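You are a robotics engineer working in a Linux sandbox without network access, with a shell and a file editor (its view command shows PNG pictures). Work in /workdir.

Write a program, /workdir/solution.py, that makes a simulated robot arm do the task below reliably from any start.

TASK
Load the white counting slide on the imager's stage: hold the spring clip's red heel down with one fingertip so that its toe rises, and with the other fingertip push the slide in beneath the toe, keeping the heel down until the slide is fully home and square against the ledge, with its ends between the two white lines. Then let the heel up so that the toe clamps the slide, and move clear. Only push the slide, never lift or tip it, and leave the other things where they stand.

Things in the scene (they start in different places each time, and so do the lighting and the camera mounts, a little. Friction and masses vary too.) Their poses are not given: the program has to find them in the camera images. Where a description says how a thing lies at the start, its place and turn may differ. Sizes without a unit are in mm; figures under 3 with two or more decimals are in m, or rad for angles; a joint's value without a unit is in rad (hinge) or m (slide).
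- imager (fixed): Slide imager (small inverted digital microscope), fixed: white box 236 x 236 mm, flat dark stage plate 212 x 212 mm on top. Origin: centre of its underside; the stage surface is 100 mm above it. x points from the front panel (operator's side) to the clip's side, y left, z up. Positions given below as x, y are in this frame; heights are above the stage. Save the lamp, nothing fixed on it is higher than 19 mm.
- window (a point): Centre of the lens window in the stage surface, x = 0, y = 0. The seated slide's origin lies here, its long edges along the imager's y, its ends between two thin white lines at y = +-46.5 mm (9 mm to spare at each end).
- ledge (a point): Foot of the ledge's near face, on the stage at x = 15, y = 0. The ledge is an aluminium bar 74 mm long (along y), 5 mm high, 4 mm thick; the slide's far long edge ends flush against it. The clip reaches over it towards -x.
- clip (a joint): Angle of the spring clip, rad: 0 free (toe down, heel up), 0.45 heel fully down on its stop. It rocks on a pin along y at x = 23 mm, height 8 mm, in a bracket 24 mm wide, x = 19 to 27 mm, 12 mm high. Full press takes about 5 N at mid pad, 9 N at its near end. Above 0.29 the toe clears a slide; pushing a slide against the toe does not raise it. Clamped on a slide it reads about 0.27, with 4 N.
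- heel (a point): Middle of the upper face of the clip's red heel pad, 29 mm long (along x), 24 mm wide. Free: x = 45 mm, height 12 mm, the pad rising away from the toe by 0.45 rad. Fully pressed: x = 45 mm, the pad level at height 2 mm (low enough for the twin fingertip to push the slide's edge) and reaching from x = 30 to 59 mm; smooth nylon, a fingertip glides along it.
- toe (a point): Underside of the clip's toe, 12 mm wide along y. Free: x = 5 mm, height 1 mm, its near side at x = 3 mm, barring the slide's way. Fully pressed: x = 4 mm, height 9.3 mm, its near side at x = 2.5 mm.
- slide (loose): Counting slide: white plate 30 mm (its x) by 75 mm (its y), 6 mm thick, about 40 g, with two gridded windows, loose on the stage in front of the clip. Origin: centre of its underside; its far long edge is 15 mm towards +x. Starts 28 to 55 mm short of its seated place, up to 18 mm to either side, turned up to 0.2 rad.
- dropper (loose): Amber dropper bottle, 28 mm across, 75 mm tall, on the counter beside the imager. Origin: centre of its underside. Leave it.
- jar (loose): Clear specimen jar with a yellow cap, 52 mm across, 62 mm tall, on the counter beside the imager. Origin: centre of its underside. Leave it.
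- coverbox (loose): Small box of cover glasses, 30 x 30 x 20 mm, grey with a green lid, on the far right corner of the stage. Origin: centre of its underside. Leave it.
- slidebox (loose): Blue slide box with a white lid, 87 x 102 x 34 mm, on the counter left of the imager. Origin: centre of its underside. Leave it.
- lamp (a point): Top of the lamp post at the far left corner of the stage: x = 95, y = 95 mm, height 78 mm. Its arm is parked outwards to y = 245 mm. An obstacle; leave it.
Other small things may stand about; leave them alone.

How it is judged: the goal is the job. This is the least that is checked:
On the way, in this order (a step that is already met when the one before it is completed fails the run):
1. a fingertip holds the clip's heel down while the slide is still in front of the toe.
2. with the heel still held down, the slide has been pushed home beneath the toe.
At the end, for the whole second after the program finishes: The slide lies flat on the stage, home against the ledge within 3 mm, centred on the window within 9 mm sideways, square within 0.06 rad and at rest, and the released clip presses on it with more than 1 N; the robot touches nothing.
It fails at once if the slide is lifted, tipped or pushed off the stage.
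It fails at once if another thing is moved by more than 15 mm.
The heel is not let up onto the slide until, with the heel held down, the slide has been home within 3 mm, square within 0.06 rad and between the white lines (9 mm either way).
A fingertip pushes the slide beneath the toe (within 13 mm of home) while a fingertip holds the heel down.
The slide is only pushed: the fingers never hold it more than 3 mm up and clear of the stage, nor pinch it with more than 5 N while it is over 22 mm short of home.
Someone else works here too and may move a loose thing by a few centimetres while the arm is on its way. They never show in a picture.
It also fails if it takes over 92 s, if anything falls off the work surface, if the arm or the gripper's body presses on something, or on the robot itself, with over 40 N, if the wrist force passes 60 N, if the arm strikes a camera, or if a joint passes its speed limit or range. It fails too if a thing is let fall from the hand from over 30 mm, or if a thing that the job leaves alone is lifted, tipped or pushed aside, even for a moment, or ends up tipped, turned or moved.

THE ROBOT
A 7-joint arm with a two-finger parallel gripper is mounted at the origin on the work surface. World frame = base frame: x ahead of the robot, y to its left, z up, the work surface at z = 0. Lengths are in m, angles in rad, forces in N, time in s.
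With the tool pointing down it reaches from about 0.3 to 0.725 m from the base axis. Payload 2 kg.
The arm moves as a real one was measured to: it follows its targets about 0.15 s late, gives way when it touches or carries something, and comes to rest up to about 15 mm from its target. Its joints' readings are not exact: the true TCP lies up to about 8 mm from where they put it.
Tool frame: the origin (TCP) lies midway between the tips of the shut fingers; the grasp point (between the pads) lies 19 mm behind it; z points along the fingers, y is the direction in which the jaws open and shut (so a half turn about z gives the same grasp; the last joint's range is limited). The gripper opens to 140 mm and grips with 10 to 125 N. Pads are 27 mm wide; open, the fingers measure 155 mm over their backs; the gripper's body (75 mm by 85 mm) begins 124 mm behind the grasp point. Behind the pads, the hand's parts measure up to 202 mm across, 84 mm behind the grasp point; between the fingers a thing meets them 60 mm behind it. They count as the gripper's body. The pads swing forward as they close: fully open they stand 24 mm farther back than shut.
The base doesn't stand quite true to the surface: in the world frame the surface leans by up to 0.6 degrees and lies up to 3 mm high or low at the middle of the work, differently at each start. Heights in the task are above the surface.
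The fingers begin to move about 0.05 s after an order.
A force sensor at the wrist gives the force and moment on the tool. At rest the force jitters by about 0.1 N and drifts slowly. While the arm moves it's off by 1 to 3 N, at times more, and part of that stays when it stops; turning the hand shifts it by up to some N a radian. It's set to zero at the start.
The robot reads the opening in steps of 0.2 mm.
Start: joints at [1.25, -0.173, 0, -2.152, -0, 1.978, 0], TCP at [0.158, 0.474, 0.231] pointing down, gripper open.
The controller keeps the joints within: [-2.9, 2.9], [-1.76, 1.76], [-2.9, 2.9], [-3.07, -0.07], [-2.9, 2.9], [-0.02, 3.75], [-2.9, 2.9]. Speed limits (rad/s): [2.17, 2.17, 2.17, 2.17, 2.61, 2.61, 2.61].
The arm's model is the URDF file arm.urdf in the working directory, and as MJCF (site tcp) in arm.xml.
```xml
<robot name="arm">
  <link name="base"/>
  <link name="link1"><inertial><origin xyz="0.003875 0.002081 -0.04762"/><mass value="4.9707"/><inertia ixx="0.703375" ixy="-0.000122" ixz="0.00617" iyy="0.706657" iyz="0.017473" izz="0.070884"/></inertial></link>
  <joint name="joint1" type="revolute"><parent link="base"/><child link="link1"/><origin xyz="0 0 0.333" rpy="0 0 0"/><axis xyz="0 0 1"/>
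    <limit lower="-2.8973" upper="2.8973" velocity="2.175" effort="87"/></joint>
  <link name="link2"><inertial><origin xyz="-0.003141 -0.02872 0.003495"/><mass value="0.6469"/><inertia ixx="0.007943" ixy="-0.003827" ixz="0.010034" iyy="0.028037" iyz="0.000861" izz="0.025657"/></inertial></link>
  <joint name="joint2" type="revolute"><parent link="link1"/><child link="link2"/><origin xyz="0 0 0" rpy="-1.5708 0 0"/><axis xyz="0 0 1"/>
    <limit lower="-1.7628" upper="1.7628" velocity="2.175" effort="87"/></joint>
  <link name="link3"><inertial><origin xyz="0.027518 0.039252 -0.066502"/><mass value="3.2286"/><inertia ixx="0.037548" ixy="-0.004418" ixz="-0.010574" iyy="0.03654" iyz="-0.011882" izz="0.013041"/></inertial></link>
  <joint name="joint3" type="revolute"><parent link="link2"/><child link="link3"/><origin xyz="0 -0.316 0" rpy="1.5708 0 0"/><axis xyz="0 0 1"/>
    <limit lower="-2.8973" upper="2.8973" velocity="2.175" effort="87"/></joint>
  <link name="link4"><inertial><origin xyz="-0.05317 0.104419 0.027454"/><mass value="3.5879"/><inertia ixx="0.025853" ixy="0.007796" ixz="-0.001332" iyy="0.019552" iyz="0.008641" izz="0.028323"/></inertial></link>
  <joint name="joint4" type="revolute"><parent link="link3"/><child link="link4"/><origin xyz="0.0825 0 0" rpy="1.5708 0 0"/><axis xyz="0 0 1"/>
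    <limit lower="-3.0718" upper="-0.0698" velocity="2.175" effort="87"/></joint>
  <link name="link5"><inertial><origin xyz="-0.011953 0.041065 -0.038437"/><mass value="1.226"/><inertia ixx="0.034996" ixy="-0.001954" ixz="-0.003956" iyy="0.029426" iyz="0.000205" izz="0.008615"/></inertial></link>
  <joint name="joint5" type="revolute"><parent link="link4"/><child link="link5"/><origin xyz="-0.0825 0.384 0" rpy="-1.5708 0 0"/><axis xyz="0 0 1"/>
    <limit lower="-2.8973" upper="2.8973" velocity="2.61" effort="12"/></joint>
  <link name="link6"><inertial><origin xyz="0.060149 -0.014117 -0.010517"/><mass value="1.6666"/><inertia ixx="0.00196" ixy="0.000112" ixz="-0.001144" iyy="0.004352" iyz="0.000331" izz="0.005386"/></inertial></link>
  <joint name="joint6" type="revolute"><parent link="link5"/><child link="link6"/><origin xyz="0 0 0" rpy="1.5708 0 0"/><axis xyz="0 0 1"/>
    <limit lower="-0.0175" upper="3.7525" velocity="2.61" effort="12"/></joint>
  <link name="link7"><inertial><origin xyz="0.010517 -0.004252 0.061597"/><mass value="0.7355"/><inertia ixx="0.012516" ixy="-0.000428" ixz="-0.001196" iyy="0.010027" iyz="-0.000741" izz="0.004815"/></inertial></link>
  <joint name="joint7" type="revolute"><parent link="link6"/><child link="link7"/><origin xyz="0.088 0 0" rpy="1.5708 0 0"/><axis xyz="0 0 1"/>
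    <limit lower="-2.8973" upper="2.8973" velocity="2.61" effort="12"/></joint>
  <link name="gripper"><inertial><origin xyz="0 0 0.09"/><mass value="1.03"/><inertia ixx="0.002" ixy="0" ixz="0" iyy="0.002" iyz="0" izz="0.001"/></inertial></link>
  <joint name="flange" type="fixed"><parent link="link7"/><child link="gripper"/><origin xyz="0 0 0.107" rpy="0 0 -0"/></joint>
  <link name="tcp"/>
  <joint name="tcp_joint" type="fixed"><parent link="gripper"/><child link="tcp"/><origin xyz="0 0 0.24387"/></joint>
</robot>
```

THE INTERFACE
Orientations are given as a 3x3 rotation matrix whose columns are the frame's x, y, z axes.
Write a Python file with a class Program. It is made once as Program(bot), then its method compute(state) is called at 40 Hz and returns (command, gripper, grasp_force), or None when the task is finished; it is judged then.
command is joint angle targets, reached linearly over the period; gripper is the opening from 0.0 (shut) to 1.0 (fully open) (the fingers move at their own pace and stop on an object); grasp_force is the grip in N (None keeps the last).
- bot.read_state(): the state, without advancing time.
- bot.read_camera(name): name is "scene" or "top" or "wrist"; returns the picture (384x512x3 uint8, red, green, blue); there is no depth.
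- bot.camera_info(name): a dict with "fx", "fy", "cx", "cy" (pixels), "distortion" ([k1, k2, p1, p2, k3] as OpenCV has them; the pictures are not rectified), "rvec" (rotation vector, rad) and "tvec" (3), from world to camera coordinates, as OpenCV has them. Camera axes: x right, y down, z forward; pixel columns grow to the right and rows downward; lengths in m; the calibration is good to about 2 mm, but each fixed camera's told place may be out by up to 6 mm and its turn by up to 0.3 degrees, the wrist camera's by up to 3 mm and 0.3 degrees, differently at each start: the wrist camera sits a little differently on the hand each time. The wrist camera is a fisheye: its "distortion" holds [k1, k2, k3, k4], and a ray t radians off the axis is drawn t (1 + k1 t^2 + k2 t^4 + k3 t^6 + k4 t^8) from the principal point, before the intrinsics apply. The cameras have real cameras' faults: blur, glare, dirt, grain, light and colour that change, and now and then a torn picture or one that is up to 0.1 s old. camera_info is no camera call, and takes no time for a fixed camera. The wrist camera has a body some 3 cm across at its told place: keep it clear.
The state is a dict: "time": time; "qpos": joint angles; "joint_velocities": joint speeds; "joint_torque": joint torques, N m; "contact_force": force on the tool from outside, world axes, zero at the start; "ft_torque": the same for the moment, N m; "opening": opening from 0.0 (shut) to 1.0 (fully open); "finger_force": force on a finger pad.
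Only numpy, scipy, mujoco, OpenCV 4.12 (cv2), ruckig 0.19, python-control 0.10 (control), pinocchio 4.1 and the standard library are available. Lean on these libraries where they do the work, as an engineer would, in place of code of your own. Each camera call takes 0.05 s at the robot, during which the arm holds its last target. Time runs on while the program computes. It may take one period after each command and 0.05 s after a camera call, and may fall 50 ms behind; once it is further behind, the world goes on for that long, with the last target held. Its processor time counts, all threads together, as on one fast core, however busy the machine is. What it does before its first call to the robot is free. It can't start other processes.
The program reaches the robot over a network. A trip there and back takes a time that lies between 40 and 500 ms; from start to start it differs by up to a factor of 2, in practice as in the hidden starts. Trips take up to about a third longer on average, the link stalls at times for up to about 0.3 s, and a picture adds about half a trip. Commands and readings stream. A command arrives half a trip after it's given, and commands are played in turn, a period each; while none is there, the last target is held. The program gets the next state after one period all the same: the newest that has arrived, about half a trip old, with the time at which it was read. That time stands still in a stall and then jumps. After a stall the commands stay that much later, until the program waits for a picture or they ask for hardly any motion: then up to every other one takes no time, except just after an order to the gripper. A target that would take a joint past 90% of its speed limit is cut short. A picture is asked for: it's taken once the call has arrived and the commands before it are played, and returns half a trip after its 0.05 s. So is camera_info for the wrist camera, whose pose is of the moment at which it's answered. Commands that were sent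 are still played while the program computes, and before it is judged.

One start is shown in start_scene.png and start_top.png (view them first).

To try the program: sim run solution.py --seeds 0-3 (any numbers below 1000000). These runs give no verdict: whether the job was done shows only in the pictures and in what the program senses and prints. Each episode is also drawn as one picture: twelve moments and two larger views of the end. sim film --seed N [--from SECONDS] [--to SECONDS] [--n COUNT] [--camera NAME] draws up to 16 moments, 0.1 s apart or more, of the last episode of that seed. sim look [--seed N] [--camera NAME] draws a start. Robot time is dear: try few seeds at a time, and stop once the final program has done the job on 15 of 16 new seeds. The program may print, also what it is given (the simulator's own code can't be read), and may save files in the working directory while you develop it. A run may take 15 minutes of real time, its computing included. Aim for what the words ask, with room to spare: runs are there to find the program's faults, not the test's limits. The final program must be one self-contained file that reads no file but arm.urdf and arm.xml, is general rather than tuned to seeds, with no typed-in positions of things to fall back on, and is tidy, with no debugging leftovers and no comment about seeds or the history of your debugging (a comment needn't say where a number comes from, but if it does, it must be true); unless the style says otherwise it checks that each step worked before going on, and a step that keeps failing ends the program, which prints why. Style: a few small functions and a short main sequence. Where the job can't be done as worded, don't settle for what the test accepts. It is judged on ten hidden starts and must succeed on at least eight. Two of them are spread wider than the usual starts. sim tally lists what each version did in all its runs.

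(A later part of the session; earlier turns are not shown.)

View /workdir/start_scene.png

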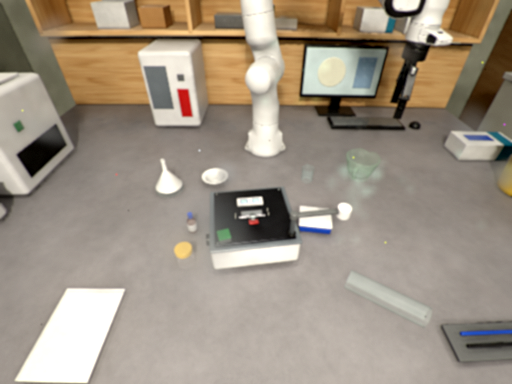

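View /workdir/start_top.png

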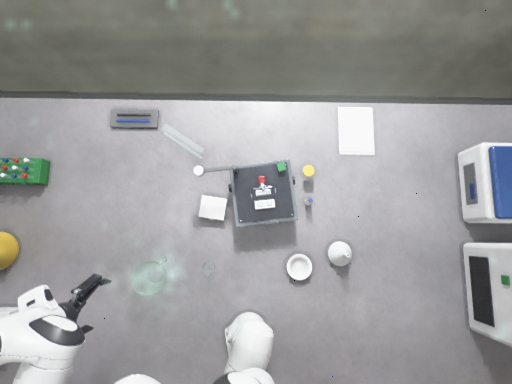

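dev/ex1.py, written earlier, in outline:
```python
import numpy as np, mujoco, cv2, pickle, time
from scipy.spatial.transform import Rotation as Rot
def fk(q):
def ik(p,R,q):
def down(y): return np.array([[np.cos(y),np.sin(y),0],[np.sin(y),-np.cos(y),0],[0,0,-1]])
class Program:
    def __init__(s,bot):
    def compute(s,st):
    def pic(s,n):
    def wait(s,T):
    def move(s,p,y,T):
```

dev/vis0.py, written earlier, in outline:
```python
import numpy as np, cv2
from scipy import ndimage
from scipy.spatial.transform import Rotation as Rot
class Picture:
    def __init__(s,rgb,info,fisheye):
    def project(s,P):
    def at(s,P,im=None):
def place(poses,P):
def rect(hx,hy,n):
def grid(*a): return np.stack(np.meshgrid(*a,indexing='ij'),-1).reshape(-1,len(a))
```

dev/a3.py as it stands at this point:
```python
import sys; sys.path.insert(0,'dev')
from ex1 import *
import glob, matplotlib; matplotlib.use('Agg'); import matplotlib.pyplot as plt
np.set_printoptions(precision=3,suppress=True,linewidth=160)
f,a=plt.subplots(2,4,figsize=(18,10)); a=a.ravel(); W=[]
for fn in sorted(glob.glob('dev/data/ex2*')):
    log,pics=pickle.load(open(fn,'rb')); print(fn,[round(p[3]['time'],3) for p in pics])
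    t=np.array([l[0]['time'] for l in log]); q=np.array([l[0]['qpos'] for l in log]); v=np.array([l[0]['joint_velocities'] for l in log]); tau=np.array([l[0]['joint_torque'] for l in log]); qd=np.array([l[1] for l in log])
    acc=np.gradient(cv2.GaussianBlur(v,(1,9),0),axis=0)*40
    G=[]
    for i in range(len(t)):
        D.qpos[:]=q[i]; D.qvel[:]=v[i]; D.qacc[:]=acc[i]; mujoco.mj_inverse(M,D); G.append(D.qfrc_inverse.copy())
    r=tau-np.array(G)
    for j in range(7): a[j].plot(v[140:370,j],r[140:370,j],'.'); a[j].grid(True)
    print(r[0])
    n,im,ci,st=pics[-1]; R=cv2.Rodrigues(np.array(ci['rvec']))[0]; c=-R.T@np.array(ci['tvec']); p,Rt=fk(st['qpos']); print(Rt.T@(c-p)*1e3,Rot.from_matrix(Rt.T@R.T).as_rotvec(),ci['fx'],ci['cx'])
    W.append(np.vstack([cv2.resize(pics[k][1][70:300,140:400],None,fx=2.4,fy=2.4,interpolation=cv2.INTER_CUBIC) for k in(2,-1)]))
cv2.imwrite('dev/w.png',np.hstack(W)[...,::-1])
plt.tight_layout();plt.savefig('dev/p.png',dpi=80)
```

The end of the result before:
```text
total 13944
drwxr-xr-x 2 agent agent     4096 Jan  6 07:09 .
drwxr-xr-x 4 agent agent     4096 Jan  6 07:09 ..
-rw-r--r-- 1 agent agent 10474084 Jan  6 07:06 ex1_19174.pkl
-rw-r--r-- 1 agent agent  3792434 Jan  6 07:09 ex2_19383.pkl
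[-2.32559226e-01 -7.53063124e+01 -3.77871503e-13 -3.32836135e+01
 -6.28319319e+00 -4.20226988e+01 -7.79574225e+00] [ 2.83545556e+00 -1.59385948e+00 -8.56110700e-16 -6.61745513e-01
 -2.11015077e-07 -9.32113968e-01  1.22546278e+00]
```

```bash
cd /workdir; cat > dev/a4.py <<'E'
import sys; sys.path.insert(0,'dev')
from ex1 import *; from vis0 import *
import glob
np.set_printoptions(precision=3,suppress=True,linewidth=160)
log,pics=pickle.load(open(glob.glob('dev/data/ex2*')[0],'rb'))
t=np.array([l[0]['time'] for l in log]); q=np.array([l[0]['qpos'] for l in log]); v=np.array([l[0]['joint_velocities'] for l in log]); tau=np.array([l[0]['joint_torque'] for l in log]); qd=np.array([l[1] for l in log])
Kq=np.diag([40,30,50,25,35,25,10.]);Kx=np.diag([750,750,750,15,15,15.])
Dq=np.diag([4,6,5,5,3,2,1.]);Dx=np.diag([37,37,37,2,2,2.])
for lag in range(4,14):
  R=[]
  for i in range(140,370):
    D.qpos[:]=q[i]; D.qvel[:]=0; mujoco.mj_forward(M,D)
    J=np.zeros((6,7)); mujoco.mj_jacBody(M,D,J[:3],J[3:],8)
    R.append((Kq+J.T@Kx@J)@(qd[i-lag]-q[i])-(Dq+J.T@Dx@J)@v[i]-(tau[i]-D.qfrc_bias))
  print(lag,np.mean(R,0),np.std(R,0))
g=coarse(Picture(pics[0][1],pics[0][2],False))[0][2]
from scipy.optimize import minimize
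p=Picture(pics[-1][1],pics[-1][2],True); p.grey=cv2.GaussianBlur(pics[-1][1].mean(2,dtype=np.float32),(0,0),.7)
P,N=rect(.106,.106,30); S=np.array([1e-3,1e-3,1e-3,.01])
for gap in(.01,.005,.002):
    f=lambda x:-np.arcsinh((p.at(place(g+x*S,P+gap*N))-p.at(place(g+x*S,P-gap*N)))/10).mean()
    r=minimize(f,np.zeros(4),method='Nelder-Mead',options=dict(initial_simplex=np.vstack([np.zeros(4),np.eye(4)*gap*500]))); g=g+r.x*S; print(g,r.fun)
xs=np.arange(-.125,.125,.00025); im=p.at(place(g,grid(xs,xs,[0])).reshape(len(xs),len(xs),3),pics[-1][1])
im=np.ascontiguousarray(im)
for k in range(-120,121,10):
    i=int((k+125)*4); cv2.line(im,(i,0),(i,10),(255,255,0)); cv2.line(im,(0,i),(10,i),(255,255,0)); cv2.putText(im,str(k),(12,i+4),0,.35,(255,255,0)); cv2.putText(im,str(k),(i-10,22),0,.35,(255,255,0))
cv2.imwrite('dev/w.png',im[...,::-1])
E
python dev/a4.py
```

View /workdir/dev/w.png

```text
4 [ 0.026 -0.447  0.049  0.111 -0.042  0.032 -0.014] [0.149 1.115 0.311 1.046 0.479 0.048 0.306]
5 [ 0.024 -0.418  0.035  0.083 -0.03   0.03  -0.004] [0.12  0.744 0.218 0.71  0.333 0.039 0.212]
6 [ 0.022 -0.39   0.022  0.056 -0.019  0.029  0.005] [0.092 0.373 0.126 0.374 0.186 0.029 0.118]
7 [ 0.019 -0.364  0.01   0.031 -0.009  0.028  0.014] [0.067 0.063 0.043 0.066 0.048 0.02  0.029]
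8 [ 0.018 -0.339 -0.001  0.006  0.001  0.027  0.022] [0.048 0.392 0.076 0.32  0.121 0.013 0.078]
9 [ 0.016 -0.316 -0.011 -0.016  0.009  0.026  0.029] [0.047 0.768 0.167 0.66  0.268 0.01  0.172]
10 [ 0.014 -0.294 -0.02  -0.036  0.017  0.025  0.035] [0.063 1.147 0.262 1.002 0.418 0.014 0.268]
11 [ 0.013 -0.275 -0.028 -0.055  0.024  0.024  0.041] [0.088 1.526 0.357 1.346 0.568 0.023 0.364]
12 [ 0.012 -0.26  -0.035 -0.069  0.029  0.023  0.046] [0.116 1.905 0.452 1.69  0.718 0.032 0.461]
13 [ 0.011 -0.249 -0.04  -0.079  0.033  0.022  0.049] [0.146 2.285 0.548 2.034 0.869 0.041 0.557]
[0.505 0.049 0.113 0.297] -0.9936565160751343
[0.511 0.044 0.108 0.291] -1.1217682361602783
[0.51  0.045 0.108 0.292] -0.9428207874298096
```

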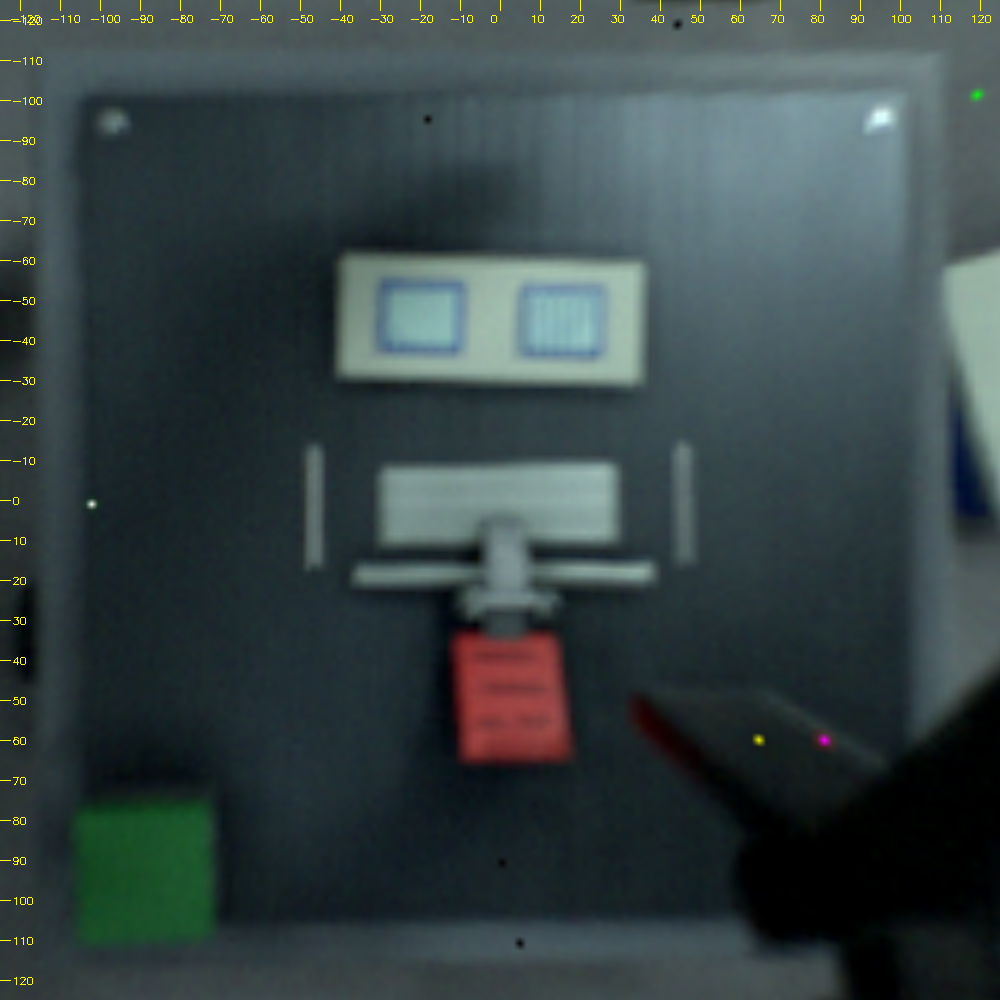

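```bash
cd /workdir; cat > solution.py <<'E'
"""Load the counting slide under the imager's spring clip.

The slide is first centred with the shut fingertips. Then one fingertip holds the heel
down while the jaws close, so that the other fingertip pushes the slide home.

A pose is (x, y, z, yaw). The stage frame is the imager's, raised to the stage surface.
The steps are generators that yield one robot command per period.
"""
from collections import deque

import cv2
import mujoco
import numpy as np
from scipy import ndimage, optimize
from scipy.spatial.transform import Rotation

MM = 1e-3
PERIOD = 1 / 40

# Sizes of the things, in the stage frame.
STAGE_HEIGHT, STAGE_HALF = 100 * MM, 106 * MM
HEEL_X, HEEL_FREE_Z, HEEL_DOWN_Z = 45 * MM, 12 * MM, 2 * MM
LINE_Y, LEDGE_X, LEDGE_Z = 46.5 * MM, 17 * MM, 5 * MM
SLIDE_HALF, SLIDE_TOP = np.array([15, 37.5]) * MM, 6 * MM

# The hand. SHUT_HALF is the half size of the shut fingertips, along and across the jaws.
FULL_WIDTH, FINGER_LINK, SHUT_LINK_ANGLE = 140 * MM, 100 * MM, -0.049
SHUT_HALF = np.array([7.5, 13.5]) * MM
GRIP_FORCE = 20

# The arm's impedance (per joint, and Cartesian at the flange) and the joint torques it
# loses to dry friction and unbalanced weight. All agree with logged joint torques.
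JOINT_STIFFNESS = np.diag([40, 30, 50, 25, 35, 25, 10])
FLANGE_STIFFNESS = np.diag([750, 750, 750, 15, 15, 15])
JOINT_FRICTION = np.array([0.98, 1.5, 0.83, 0.75, 0.94, 0.84, 0.38])
JOINT_LOAD = np.array([0, -1.33, -0.15, 0.98, 0, 0.18, 0])

# The plan.
TRAVEL_Z, VIEW_Z, HOVER_Z, PUSH_Z = 160 * MM, 55 * MM, 28 * MM, 2.5 * MM
VIEWPOINTS = np.array([[-20, 15], [5, 35], [-45, -5]]) * MM
CLEARANCE = 10 * MM          # between a descending finger and the slide
HEEL_FINGER_X = 41 * MM      # inner face of the finger on the heel
PRESS_FORCE, SEAT_FORCE = 11, 5
CENTRED = 3.5 * MM
TRIES = 3


class Failure(Exception):
    """A step did not work."""


# ---------------------------------------------------------------- geometry

def place(poses, points):
    """Points given in the frame of each pose, in the poses' parent frame."""
    poses, points = np.asarray(poses)[..., None, :], np.atleast_2d(points)
    c, s = np.cos(poses[..., 3]), np.sin(poses[..., 3])
    x, y, z = points.T
    return np.stack([c * x - s * y, s * x + c * y, z + 0 * c], -1) + poses[..., :3]


def compose(frame, pose):
    return np.append(place(frame, pose[:3])[0], frame[3] + pose[3])


def relative(frame, pose):
    return compose((0, 0, 0, -frame[3]), np.subtract(pose, frame))


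def grid(*axes):
    return np.stack(np.meshgrid(*axes, indexing="ij"), -1).reshape(-1, len(axes))


def span(half, step):
    count = round(half / step)
    return np.arange(-count, count + 1) * step


def tip_setback(width):
    """How far the fingertips stand behind the TCP at this opening."""
    sine = np.sin(SHUT_LINK_ANGLE) + width / 2 / FINGER_LINK
    return FINGER_LINK * (np.cos(SHUT_LINK_ANGLE) - np.sqrt(1 - sine ** 2))


# ---------------------------------------------------------------- vision

class Picture:
    """A camera picture that can be sampled at world points."""

    def __init__(self, rgb, info, rotation, translation, fisheye=False):
        self.rgb, self.info, self.fisheye = rgb, info, fisheye
        self.rotation, self.translation = rotation, translation
        self.grey = cv2.GaussianBlur(rgb.mean(2, dtype=np.float32), (0, 0), 0.8)

    def sample(self, points, image=None):
        x, y, z = np.moveaxis(points @ self.rotation.T + self.translation, -1, 0)
        r, info = np.hypot(x, y) + 1e-9, self.info
        t = np.arctan2(r, z) if self.fisheye else r / z
        k1, k2 = info["distortion"][:2]
        scale = t * (1 + t * t * (k1 + k2 * t * t)) / r
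        pixel = [info["fy"] * y * scale + info["cy"], info["fx"] * x * scale + info["cx"]]
        return ndimage.map_coordinates(self.grey if image is None else image, pixel,
                                       order=1, mode="nearest")

    def contrast(self, poses, probes):
        """Brightness step over each (bright, dark) pair of probe points, for each pose."""
        return self.sample(place(poses, probes[0])) - self.sample(place(poses, probes[1]))


def edge(points, outward, gap):
    """Probes across an edge that is dark on its outward side."""
    step = np.append(outward, 0) * gap
    return np.stack([points - step, points + step])


def stripe(points, across):
    """Probes from the middle of a bright stripe to both sides of it."""
    step = np.append(across, 0)
    return np.hstack([[points, points + step], [points, points - step]])


def border_probes(gap):
    along = span(90 * MM, 15 * MM)
    return np.hstack([edge(grid([s * STAGE_HALF], along, [0]), (-s, 0), gap) for s in (-1, 1)]
                     + [edge(grid(along, [s * STAGE_HALF], [0]), (0, -s), gap) for s in (-1, 1)])


def mark_probes(gap):
    """The two white lines and the ledge on both sides of the clip."""
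    lines = grid(span(12 * MM, 2 * MM), [-LINE_Y, LINE_Y], [0])
    arm = np.linspace(16, 34, 8) * MM
    ledge = grid([LEDGE_X], np.r_[-arm, arm], [LEDGE_Z])
    return np.hstack([stripe(lines, (0, gap + 1.5 * MM)), stripe(ledge, (gap + 2 * MM, 0))])


def slide_probes(gap):
    """The slide's ends and near edge; its far edge merges with the window and the ledge."""
    half_x, half_y = SLIDE_HALF
    near = grid([-half_x], span(33 * MM, 3 * MM), [SLIDE_TOP])
    ends = [grid(span(12 * MM, 2 * MM), [s * half_y], [SLIDE_TOP]) for s in (-1, 1)]
    return np.hstack([edge(near, (-1, 0), gap), edge(ends[0], (0, -1), gap),
                      edge(ends[1], (0, 1), gap)])


def fit(score, candidates, free):
    """The best of the candidate poses, refined along the free axes with ever finer probes."""
    pose = candidates[np.argmax(score(candidates, 3.5 * MM))]
    axes = np.diag([MM, MM, 2 * MM, 0.015])[free]
    simplex = np.vstack([np.zeros(len(free)), np.eye(len(free))])
    for gap in (2.5 * MM, 1.5 * MM):
        result = optimize.minimize(lambda u: -score(pose + u @ axes, gap), simplex[0],
                                   method="Nelder-Mead",
                                   options=dict(initial_simplex=simplex, xatol=0.05, fatol=1e-3))
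        pose = pose + result.x @ axes
    return pose


def spot_stage(bot, camera):
    """Rough stage pose from a fixed camera: a red spot with the dark plate around it."""
    info = bot.camera_info(camera)
    picture = Picture(bot.read_camera(camera), info,
                      Rotation.from_rotvec(np.array(info["rvec"])).as_matrix(), info["tvec"])
    xs, ys = np.arange(0.25, 0.85, 3 * MM), span(0.48, 3 * MM)
    spots = grid(xs, ys, [STAGE_HEIGHT + HEEL_FREE_Z]).reshape(len(xs), len(ys), 3)
    rgb = picture.rgb.astype(np.float32)
    red = ndimage.gaussian_filter(picture.sample(spots, rgb[..., 0] - rgb[..., 1:].max(2)), 2)
    peaks = (red == ndimage.maximum_filter(red, 11)) & (red > 10)
    heels = spots[peaks][np.argsort(-red[peaks])[:4]]
    if not len(heels):
        return None
    turns = grid(span(4 * MM, 4 * MM), span(4 * MM, 4 * MM), [-HEEL_FREE_Z], span(np.pi, 0.03))
    turns[:, :3] = place(turns, (-HEEL_X, 0, 0))[:, 0]
    poses = np.vstack([turns + np.append(heel, 0) for heel in heels])
    scores = np.tanh(picture.contrast(poses, border_probes(5 * MM)) / 15).mean(-1)
    return poses[scores.argmax()] if scores.max() > 0.5 else None


def fit_stage(picture, guess, reach):
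    """Stage pose within reach of the guess, or None if its marks do not show."""
    def score(poses, gap):
        marks = np.arcsinh(picture.contrast(poses, mark_probes(gap)) / 20).mean(-1)
        border = np.arcsinh(picture.contrast(poses, border_probes(gap)) / 10).mean(-1)
        return marks + 0.5 * border

    shifts = span(reach, 3 * MM)
    offsets = grid(shifts, shifts, span(reach / 3, 8 * MM), span(reach * 2, 0.05))
    pose = fit(score, guess + offsets, [0, 1, 2, 3])
    return pose if np.mean(picture.contrast(pose, mark_probes(2 * MM)) > 8) > 0.5 else None


def fit_slide(picture, stage):
    """Slide pose in the stage frame, or None if its outline does not show."""
    def score(poses, gap):
        return np.arcsinh(picture.contrast(poses, slide_probes(gap)) / 10).mean(-1)

    local = grid(np.arange(-96, 1, 4) * MM, span(60 * MM, 4 * MM), [0], span(0.5, 0.125))
    pose = fit(score, np.c_[place(stage, local[:, :3]), stage[3] + local[:, 3]], [0, 1, 3])
    seen = np.mean(picture.contrast(pose, slide_probes(2 * MM)) > 12)
    return relative(stage, pose) if seen > 0.65 else None


# ---------------------------------------------------------------- the robot

class Robot:
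    """Moves the downward-pointing hand, cancelling the arm's friction and give.

    The aim is the world pose of the point between the fingertips (its x axis along the
    jaws), then the opening, then the downward force of the finger on the +x side.
    """

    def __init__(self, bot):
        self.bot = bot
        self.model = mujoco.MjModel.from_xml_path("arm.xml")
        self.data = mujoco.MjData(self.model)
        self.forces = deque(maxlen=4)
        self.force_zero = np.zeros(3)
        self.sense(bot.read_state())
        self.joints = np.array(self.state["qpos"])
        self.aim = np.r_[self.tip(), self.state["opening"] * FULL_WIDTH, 0]
        self.stage = None
        self.tip_error = np.zeros(4)    # true minus believed fingertip pose, in the stage frame

        self.lens = bot.camera_info("wrist")
        position, rotation = self.kinematics(self.joints)
        to_camera = Rotation.from_rotvec(np.array(self.lens["rvec"])).as_matrix()
        self.mount = to_camera @ rotation, to_camera @ position + self.lens["tvec"]

    def sense(self, state):
        self.state = state
        self.forces.append(state["contact_force"])

    def kinematics(self, joints):
        self.data.qpos[:] = joints
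        mujoco.mj_kinematics(self.model, self.data)
        mujoco.mj_comPos(self.model, self.data)
        return self.data.site_xpos[0].copy(), self.data.site_xmat[0].reshape(3, 3).copy()

    def jacobian(self, point):
        jacobian = np.zeros((6, 7))
        mujoco.mj_jac(self.model, self.data, jacobian[:3], jacobian[3:], point,
                      self.model.body("gripper").id)
        return jacobian

    def tip(self):
        """World pose of the point between the fingertips, by the joint readings."""
        position, rotation = self.kinematics(self.state["qpos"])
        position -= rotation[:, 2] * tip_setback(self.state["opening"] * FULL_WIDTH)
        return np.append(position, np.arctan2(rotation[1, 1], rotation[0, 1]))

    def tip_on_stage(self):
        return relative(self.stage, self.tip()) + self.tip_error

    def force(self):
        """Force on the hand since the last tare, along the stage's axes."""
        return place((0, 0, 0, -self.stage[3]), np.mean(self.forces, 0) - self.force_zero)[0]

    def tare(self):
        self.force_zero = np.mean(self.forces, 0)

    def command(self):
        """The next command. The aim moves in small steps, which Newton steps can follow."""
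        x, y, z, yaw, width, press = self.aim
        goal = np.array([x, y, z - tip_setback(width)])
        facing = Rotation.from_euler("xz", [np.pi, yaw + np.pi / 2]).as_matrix()
        for _ in range(2):
            position, rotation = self.kinematics(self.joints)
            error = np.r_[goal - position, Rotation.from_matrix(facing @ rotation.T).as_rotvec()]
            without_elbow_swing = self.jacobian(position) * [1, 1, 0, 1, 1, 1, 1]
            self.joints += np.clip(np.linalg.pinv(without_elbow_swing) @ error, -0.02, 0.02)
        self.joints = np.clip(self.joints, *(self.model.jnt_range + [0.06, -0.06]).T)

        behind = np.clip((self.joints - self.state["qpos"]) / 0.001, -1, 1)
        finger = place(self.aim[:4], (width / 2 + SHUT_HALF[0] / 2, 0, 0))[0]
        torque = JOINT_LOAD + 0.9 * JOINT_FRICTION * behind - self.jacobian(finger)[2] * press
        flange = self.jacobian(self.data.body("gripper").xpos)
        stiffness = JOINT_STIFFNESS + flange.T @ FLANGE_STIFFNESS @ flange
        return self.joints + np.linalg.solve(stiffness, torque), width / FULL_WIDTH, GRIP_FORCE

    def move(self, pose, width, speed, press=0, until=None):
        """Go straight to a pose in the stage frame; True if `until` cut the move short."""
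        start = self.aim.copy()
        change = np.r_[compose(self.stage, pose - self.tip_error), width, press] - start
        duration = max(np.linalg.norm(change[:3]) / speed, abs(change[3]) / 0.6,
                       abs(change[4]) / 0.15, abs(change[5]) / 15, 0.3)
        for phase in np.linspace(0, np.pi, round(duration / PERIOD) + 1)[1:]:
            self.aim = start + change * (1 - np.cos(phase)) / 2
            yield self.command()
            if until and until():
                return True
        return False

    def wait(self, seconds):
        for _ in range(round(seconds / PERIOD)):
            yield self.command()

    def settle(self):
        """Wait until the hand has come to rest at its aim."""
        still = 0
        for _ in range(round(3 / PERIOD)):
            yield self.command()
            off = np.linalg.norm(self.tip()[:3] - self.aim[:3])
            arrived = off < 4 * MM and abs(self.state["opening"] * FULL_WIDTH - self.aim[4]) < MM
            resting = np.abs(self.state["joint_velocities"]).max() < 0.01
            still = still + 1 if arrived and resting else 0
            if still == 6:
                return
        if off > 8 * MM:
            raise Failure(f"the hand stopped {off / MM:.0f} mm from its target")

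    def picture(self):
        rgb = self.bot.read_camera("wrist")
        self.sense(self.bot.read_state())
        position, rotation = self.kinematics(self.state["qpos"])
        to_camera = self.mount[0] @ rotation.T
        return Picture(rgb, self.lens, to_camera, self.mount[1] - to_camera @ position, True)


# ---------------------------------------------------------------- the steps

def describe(slide):
    return (f"{-slide[0] / MM:.1f} mm short of home, {slide[1] / MM:+.1f} mm sideways, "
            f"turned {slide[3]:+.3f} rad")


def is_home(slide):
    return abs(slide[0]) < 2 * MM and abs(slide[1]) < 8 * MM and abs(slide[3]) < 0.04


def look(robot, reach=3 * MM):
    """Stage and slide poses on which two wrist pictures agree, or None."""
    seen = []
    for _ in range(4):
        picture = robot.picture()
        stage = fit_stage(picture, robot.stage, reach)
        slide = None if stage is None else fit_slide(picture, stage)
        if slide is None:
            continue
        both = np.array([stage, slide])
        for earlier in seen:
            if np.all(np.abs(both - earlier) < [1.5 * MM, 1.5 * MM, 4 * MM, 0.03]):
                return (both + earlier) / 2
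        seen.append(both)
    return None


def survey(robot, reach=3 * MM):
    """Look from above, shifting if glare hides things; updates the stage, returns the slide."""
    for x, y in VIEWPOINTS:
        yield from robot.move((x, y, VIEW_Z, 0), FULL_WIDTH, 0.08)
        yield from robot.settle()
        found = look(robot, reach)
        if found is not None:
            robot.stage, slide = found
            print("slide:", describe(slide))
            return slide
    raise Failure("the wrist camera cannot make out the stage and the slide")


def approach(robot):
    """Find the imager and bring the hand high above it."""
    for camera in ("top", "scene") * TRIES:
        robot.stage = spot_stage(robot.bot, camera)
        if robot.stage is not None:
            yield from robot.move((*VIEWPOINTS[0], TRAVEL_Z, 0), FULL_WIDTH, 0.2)
            return
    raise Failure("the fixed cameras do not show the imager")


def touch_stage(robot, pose):
    """Lower the shut fingertips onto the stage at this pose, and learn its height."""
    x, y, _, yaw = pose
    yield from robot.move((x, y, 9 * MM, yaw), 0, 0.03)
    yield from robot.settle()
    robot.tare()
    touched = yield from robot.move((x, y, -16 * MM, yaw), 0, 0.008,
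                                    until=lambda: robot.force()[2] > 3)
    if not touched:
        raise Failure("the fingertips did not find the stage")
    robot.tip_error[2] -= robot.tip_on_stage()[2]


def shove(robot, slide, axis, distance):
    """Push the slide along its own x (0) or y (1) axis with the shut fingertips."""
    contact = -np.sign(distance) * (SLIDE_HALF[axis] + SHUT_HALF[axis])
    gap = -np.sign(distance) * CLEARANCE

    def beside(along, height):
        return compose(slide, np.eye(4)[axis] * along + [0, 0, height, 0])

    yield from robot.move(beside(contact + gap, HOVER_Z), 0, 0.06)
    yield from touch_stage(robot, beside(contact + gap, 0))
    yield from robot.move(beside(contact + gap, PUSH_Z), 0, 0.02)
    yield from robot.settle()
    yield from robot.move(beside(contact + distance, PUSH_Z), 0, 0.015)
    yield from robot.settle()
    yield from robot.move(beside(contact + distance + gap / 2, PUSH_Z), 0, 0.02)
    yield from robot.move(beside(contact + distance + gap, HOVER_Z), 0, 0.05)


def near_edge(slide):
    """Middle of the slide's near edge; it keeps its y while the push squares the slide."""
    return place(slide, (-SLIDE_HALF[0], 0, 0))[0]


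def straddle_width(slide):
    """The opening that reaches from the heel to behind the slide."""
    skew = SHUT_HALF[1] * abs(np.tan(slide[3]))
    return HEEL_FINGER_X - near_edge(slide)[0] + skew + CLEARANCE


def line_up(robot, slide):
    """Push the slide to where the open hand can drive it straight home; returns its pose."""
    for tries_left in range(TRIES, -1, -1):
        aside, too_far = near_edge(slide)[1], straddle_width(slide) - FULL_WIDTH
        if abs(aside) < CENTRED and too_far < 0:
            return slide
        if not tries_left:
            raise Failure("the slide will not line up: " + describe(slide))
        if abs(aside) < CENTRED:
            yield from shove(robot, slide, 0, too_far + 15 * MM)
            slide = yield from survey(robot)
        else:
            yield from shove(robot, slide, 1, -aside / np.cos(slide[3]))
            slide = yield from survey(robot)
            robot.tip_error[1] += np.clip(near_edge(slide)[1], -4 * MM, 4 * MM)


def over_heel(width, height, glide=0):
    """Hand pose that puts the +x finger over the heel at this opening."""
    return np.array([HEEL_FINGER_X + glide - width / 2, 0, height, 0])


def press_heel(robot, width):
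    """Hold the heel on its stop, with the other fingertip behind the slide."""
    yield from robot.move(over_heel(width, HOVER_Z), width, 0.05)
    yield from robot.settle()
    robot.tare()
    yield from robot.move(over_heel(width, HEEL_FREE_Z), width, 0.025)
    yield from robot.move(over_heel(width, HEEL_DOWN_Z), width, 0.008, PRESS_FORCE)
    yield from robot.wait(1.0)
    height = robot.tip_on_stage()[2]
    print("pressed", robot.force(), height, robot.tip_error)
    if robot.force()[2] < 6 or abs(height - HEEL_DOWN_Z) > 6 * MM:
        raise Failure("the heel did not go down")
    robot.tip_error[2] += HEEL_DOWN_Z - height


def push_home(robot):
    """Close the jaws about the finger on the heel until the slide meets the ledge."""
    width = HEEL_FINGER_X + SLIDE_HALF[0]
    yield from robot.move(over_heel(width, HEEL_DOWN_Z, 4 * MM), width, 0.007, PRESS_FORCE)
    for _ in range(TRIES):
        yield from robot.move(over_heel(width, HEEL_DOWN_Z, 14 * MM), width, 0.005, PRESS_FORCE,
                              until=lambda: robot.force()[0] < -SEAT_FORCE)
        yield from robot.wait(0.5)
        found = look(robot)
        print("held", robot.force(), found)
        if found is not None and is_home(found[1]):
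            return
    raise Failure("the slide is not home")


def release(robot):
    """Take the pushing finger off the slide, then let the heel up slowly."""
    width = HEEL_FINGER_X + SLIDE_HALF[0] + 8 * MM
    yield from robot.move(over_heel(width, HEEL_DOWN_Z), width, 0.012, PRESS_FORCE)
    yield from robot.move(over_heel(width, HEEL_FREE_Z), width, 0.007)
    yield from robot.move(over_heel(width, HOVER_Z), width, 0.04)


def load_slide(robot):
    try:
        yield from approach(robot)
        slide = yield from survey(robot, reach=24 * MM)
        slide = yield from line_up(robot, slide)
        yield from press_heel(robot, straddle_width(slide))
        yield from push_home(robot)
        yield from release(robot)
        slide = yield from survey(robot)
        if not is_home(slide):
            raise Failure("the slide shifted as the clip closed")
        print("The slide is loaded.")
    except Failure as failure:
        print("Stopped:", failure)
    if robot.stage is not None:
        x, y, _, yaw = robot.tip_on_stage()
        yield from robot.move((x, y, TRAVEL_Z, yaw), robot.aim[4], 0.08)


class Program:
    def __init__(self, bot):
        self.robot = Robot(bot)
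        self.steps = load_slide(self.robot)

    def compute(self, state):
        self.robot.sense(state)
        return next(self.steps, None)
E
cat > dev/logged.py <<'E'
# development wrapper: the solution, plus a record of what it sensed
exec(open('/workdir/solution.py').read())
import pickle, os
_P=Program
class Program(_P):
    def __init__(s,bot):
        s.log=[]; s.pics=[]; s.tag=os.urandom(3).hex(); print('tag',s.tag)
        super().__init__(bot)
        r=s.robot; pic=r.picture
        def picture():
            p=pic(); s.pics.append((p.rgb,p.info,p.rotation,p.translation,r.stage.copy(),r.state)); return p
        r.picture=picture
    def compute(s,st):
        c=super().compute(st); r=s.robot
        if c is not None: s.log.append((st,c,r.aim.copy(),r.stage.copy(),r.tip_error.copy()))
        else: pickle.dump((s.log,s.pics),open('/workdir/dev/data/r_%s.pkl'%s.tag,'wb'))
        return c
E
cat > dev/t1.py <<'E'
import sys,glob,pickle,time; sys.path.insert(0,'.')
from solution import *
np.set_printoptions(precision=4,suppress=True,linewidth=160)
for fn in glob.glob('dev/data/ex*'):
    log,pics=pickle.load(open(fn,'rb'))
    class B:
        def camera_info(s,n): return next(p[2] for p in pics if p[0]==n)
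        def read_camera(s,n): return next(p[1] for p in pics if p[0]==n)
        def read_state(s): return log[0][0]
    g=spot_stage(B(),'top'); print(fn,g,spot_stage(B(),'scene'))
    for n,im,ci,st in pics[3:]:
        if n!='wrist': continue
        p=Picture(im,ci,cv2.Rodrigues(ci['rvec'])[0],ci['tvec'],True); t=time.time()
        s=fit_stage(p,g,.024); t1=time.time(); print(s,None if s is None else fit_slide(p,s),round(t1-t,2),round(time.time()-t1,2))
r=Robot(B()); print(r.aim); r.stage=g; t=time.time()
C=np.array([c[0] for c in r.move((-.02,.015,.16,0),.14,.2)]); print(len(C),(time.time()-t)/len(C),C[0],C[-1],np.abs(np.diff(C,axis=0)).max(0)*40)
E
python dev/t1.py
```

```text
dev/data/ex1_19174.pkl [ 0.5704  0.0306  0.1    -0.33  ] [ 0.5594  0.0266  0.1    -0.33  ]
[ 0.5718  0.0258  0.1133 -0.3461] [-0.0333  0.0147  0.      0.4257] 0.13 0.1
[ 0.5703  0.0264  0.1125 -0.3358] [-0.0324  0.0151  0.      0.409 ] 0.13 0.08
[ 0.5704  0.026   0.1149 -0.3509] [-0.0326  0.0139  0.      0.4375] 0.13 0.09
[ 0.5705  0.0262  0.1134 -0.3438] [-0.0329  0.0136  0.      0.4377] 0.13 0.09
[ 0.5706  0.0263  0.1131 -0.3459] None 0.12 0.08
[ 0.5705  0.0262  0.113  -0.3393] [-0.0284  0.0141  0.      0.202 ] 0.12 0.09
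[ 0.5708  0.0266  0.1126 -0.3441] [-0.0327  0.0147  0.      0.4265] 0.12 0.08
[ 0.5707  0.0272  0.1126 -0.3436] [-0.0328  0.0148  0.      0.4268] 0.12 0.08
[ 0.5711  0.0273  0.1124 -0.3451] [-0.0331  0.0149  0.      0.4305] 0.12 0.08
[ 0.5705  0.0263  0.1124 -0.339 ] [-0.0326  0.015   0.      0.4183] 0.12 0.08
dev/data/ex2_19383.pkl [0.4974 0.0544 0.1    0.33  ] [0.514  0.0437 0.1    0.3   ]
[0.5113 0.0447 0.1087 0.2979] [-0.045  -0.0029  0.     -0.3352] 0.13 0.1
[0.5107 0.0454 0.1074 0.3058] [-0.0451 -0.0027  0.     -0.3437] 0.11 0.08
[0.5107 0.0454 0.1071 0.3061] [-0.0452 -0.0026  0.     -0.344 ] 0.11 0.08
[ 0.1573  0.4735  0.2542 -0.3208  0.14    0.    ]
104 0.0003513625034919152 [ 1.2489 -0.1987 -0.0002 -2.1796  0.0008  2.0082 -0.0058] [ 0.1195 -0.2644  0.0066 -2.2224  0.0034  1.9559 -1.7876] [0.7575 0.3129 0.1976 0.2873 0.0861 0.5883 1.1505]
```

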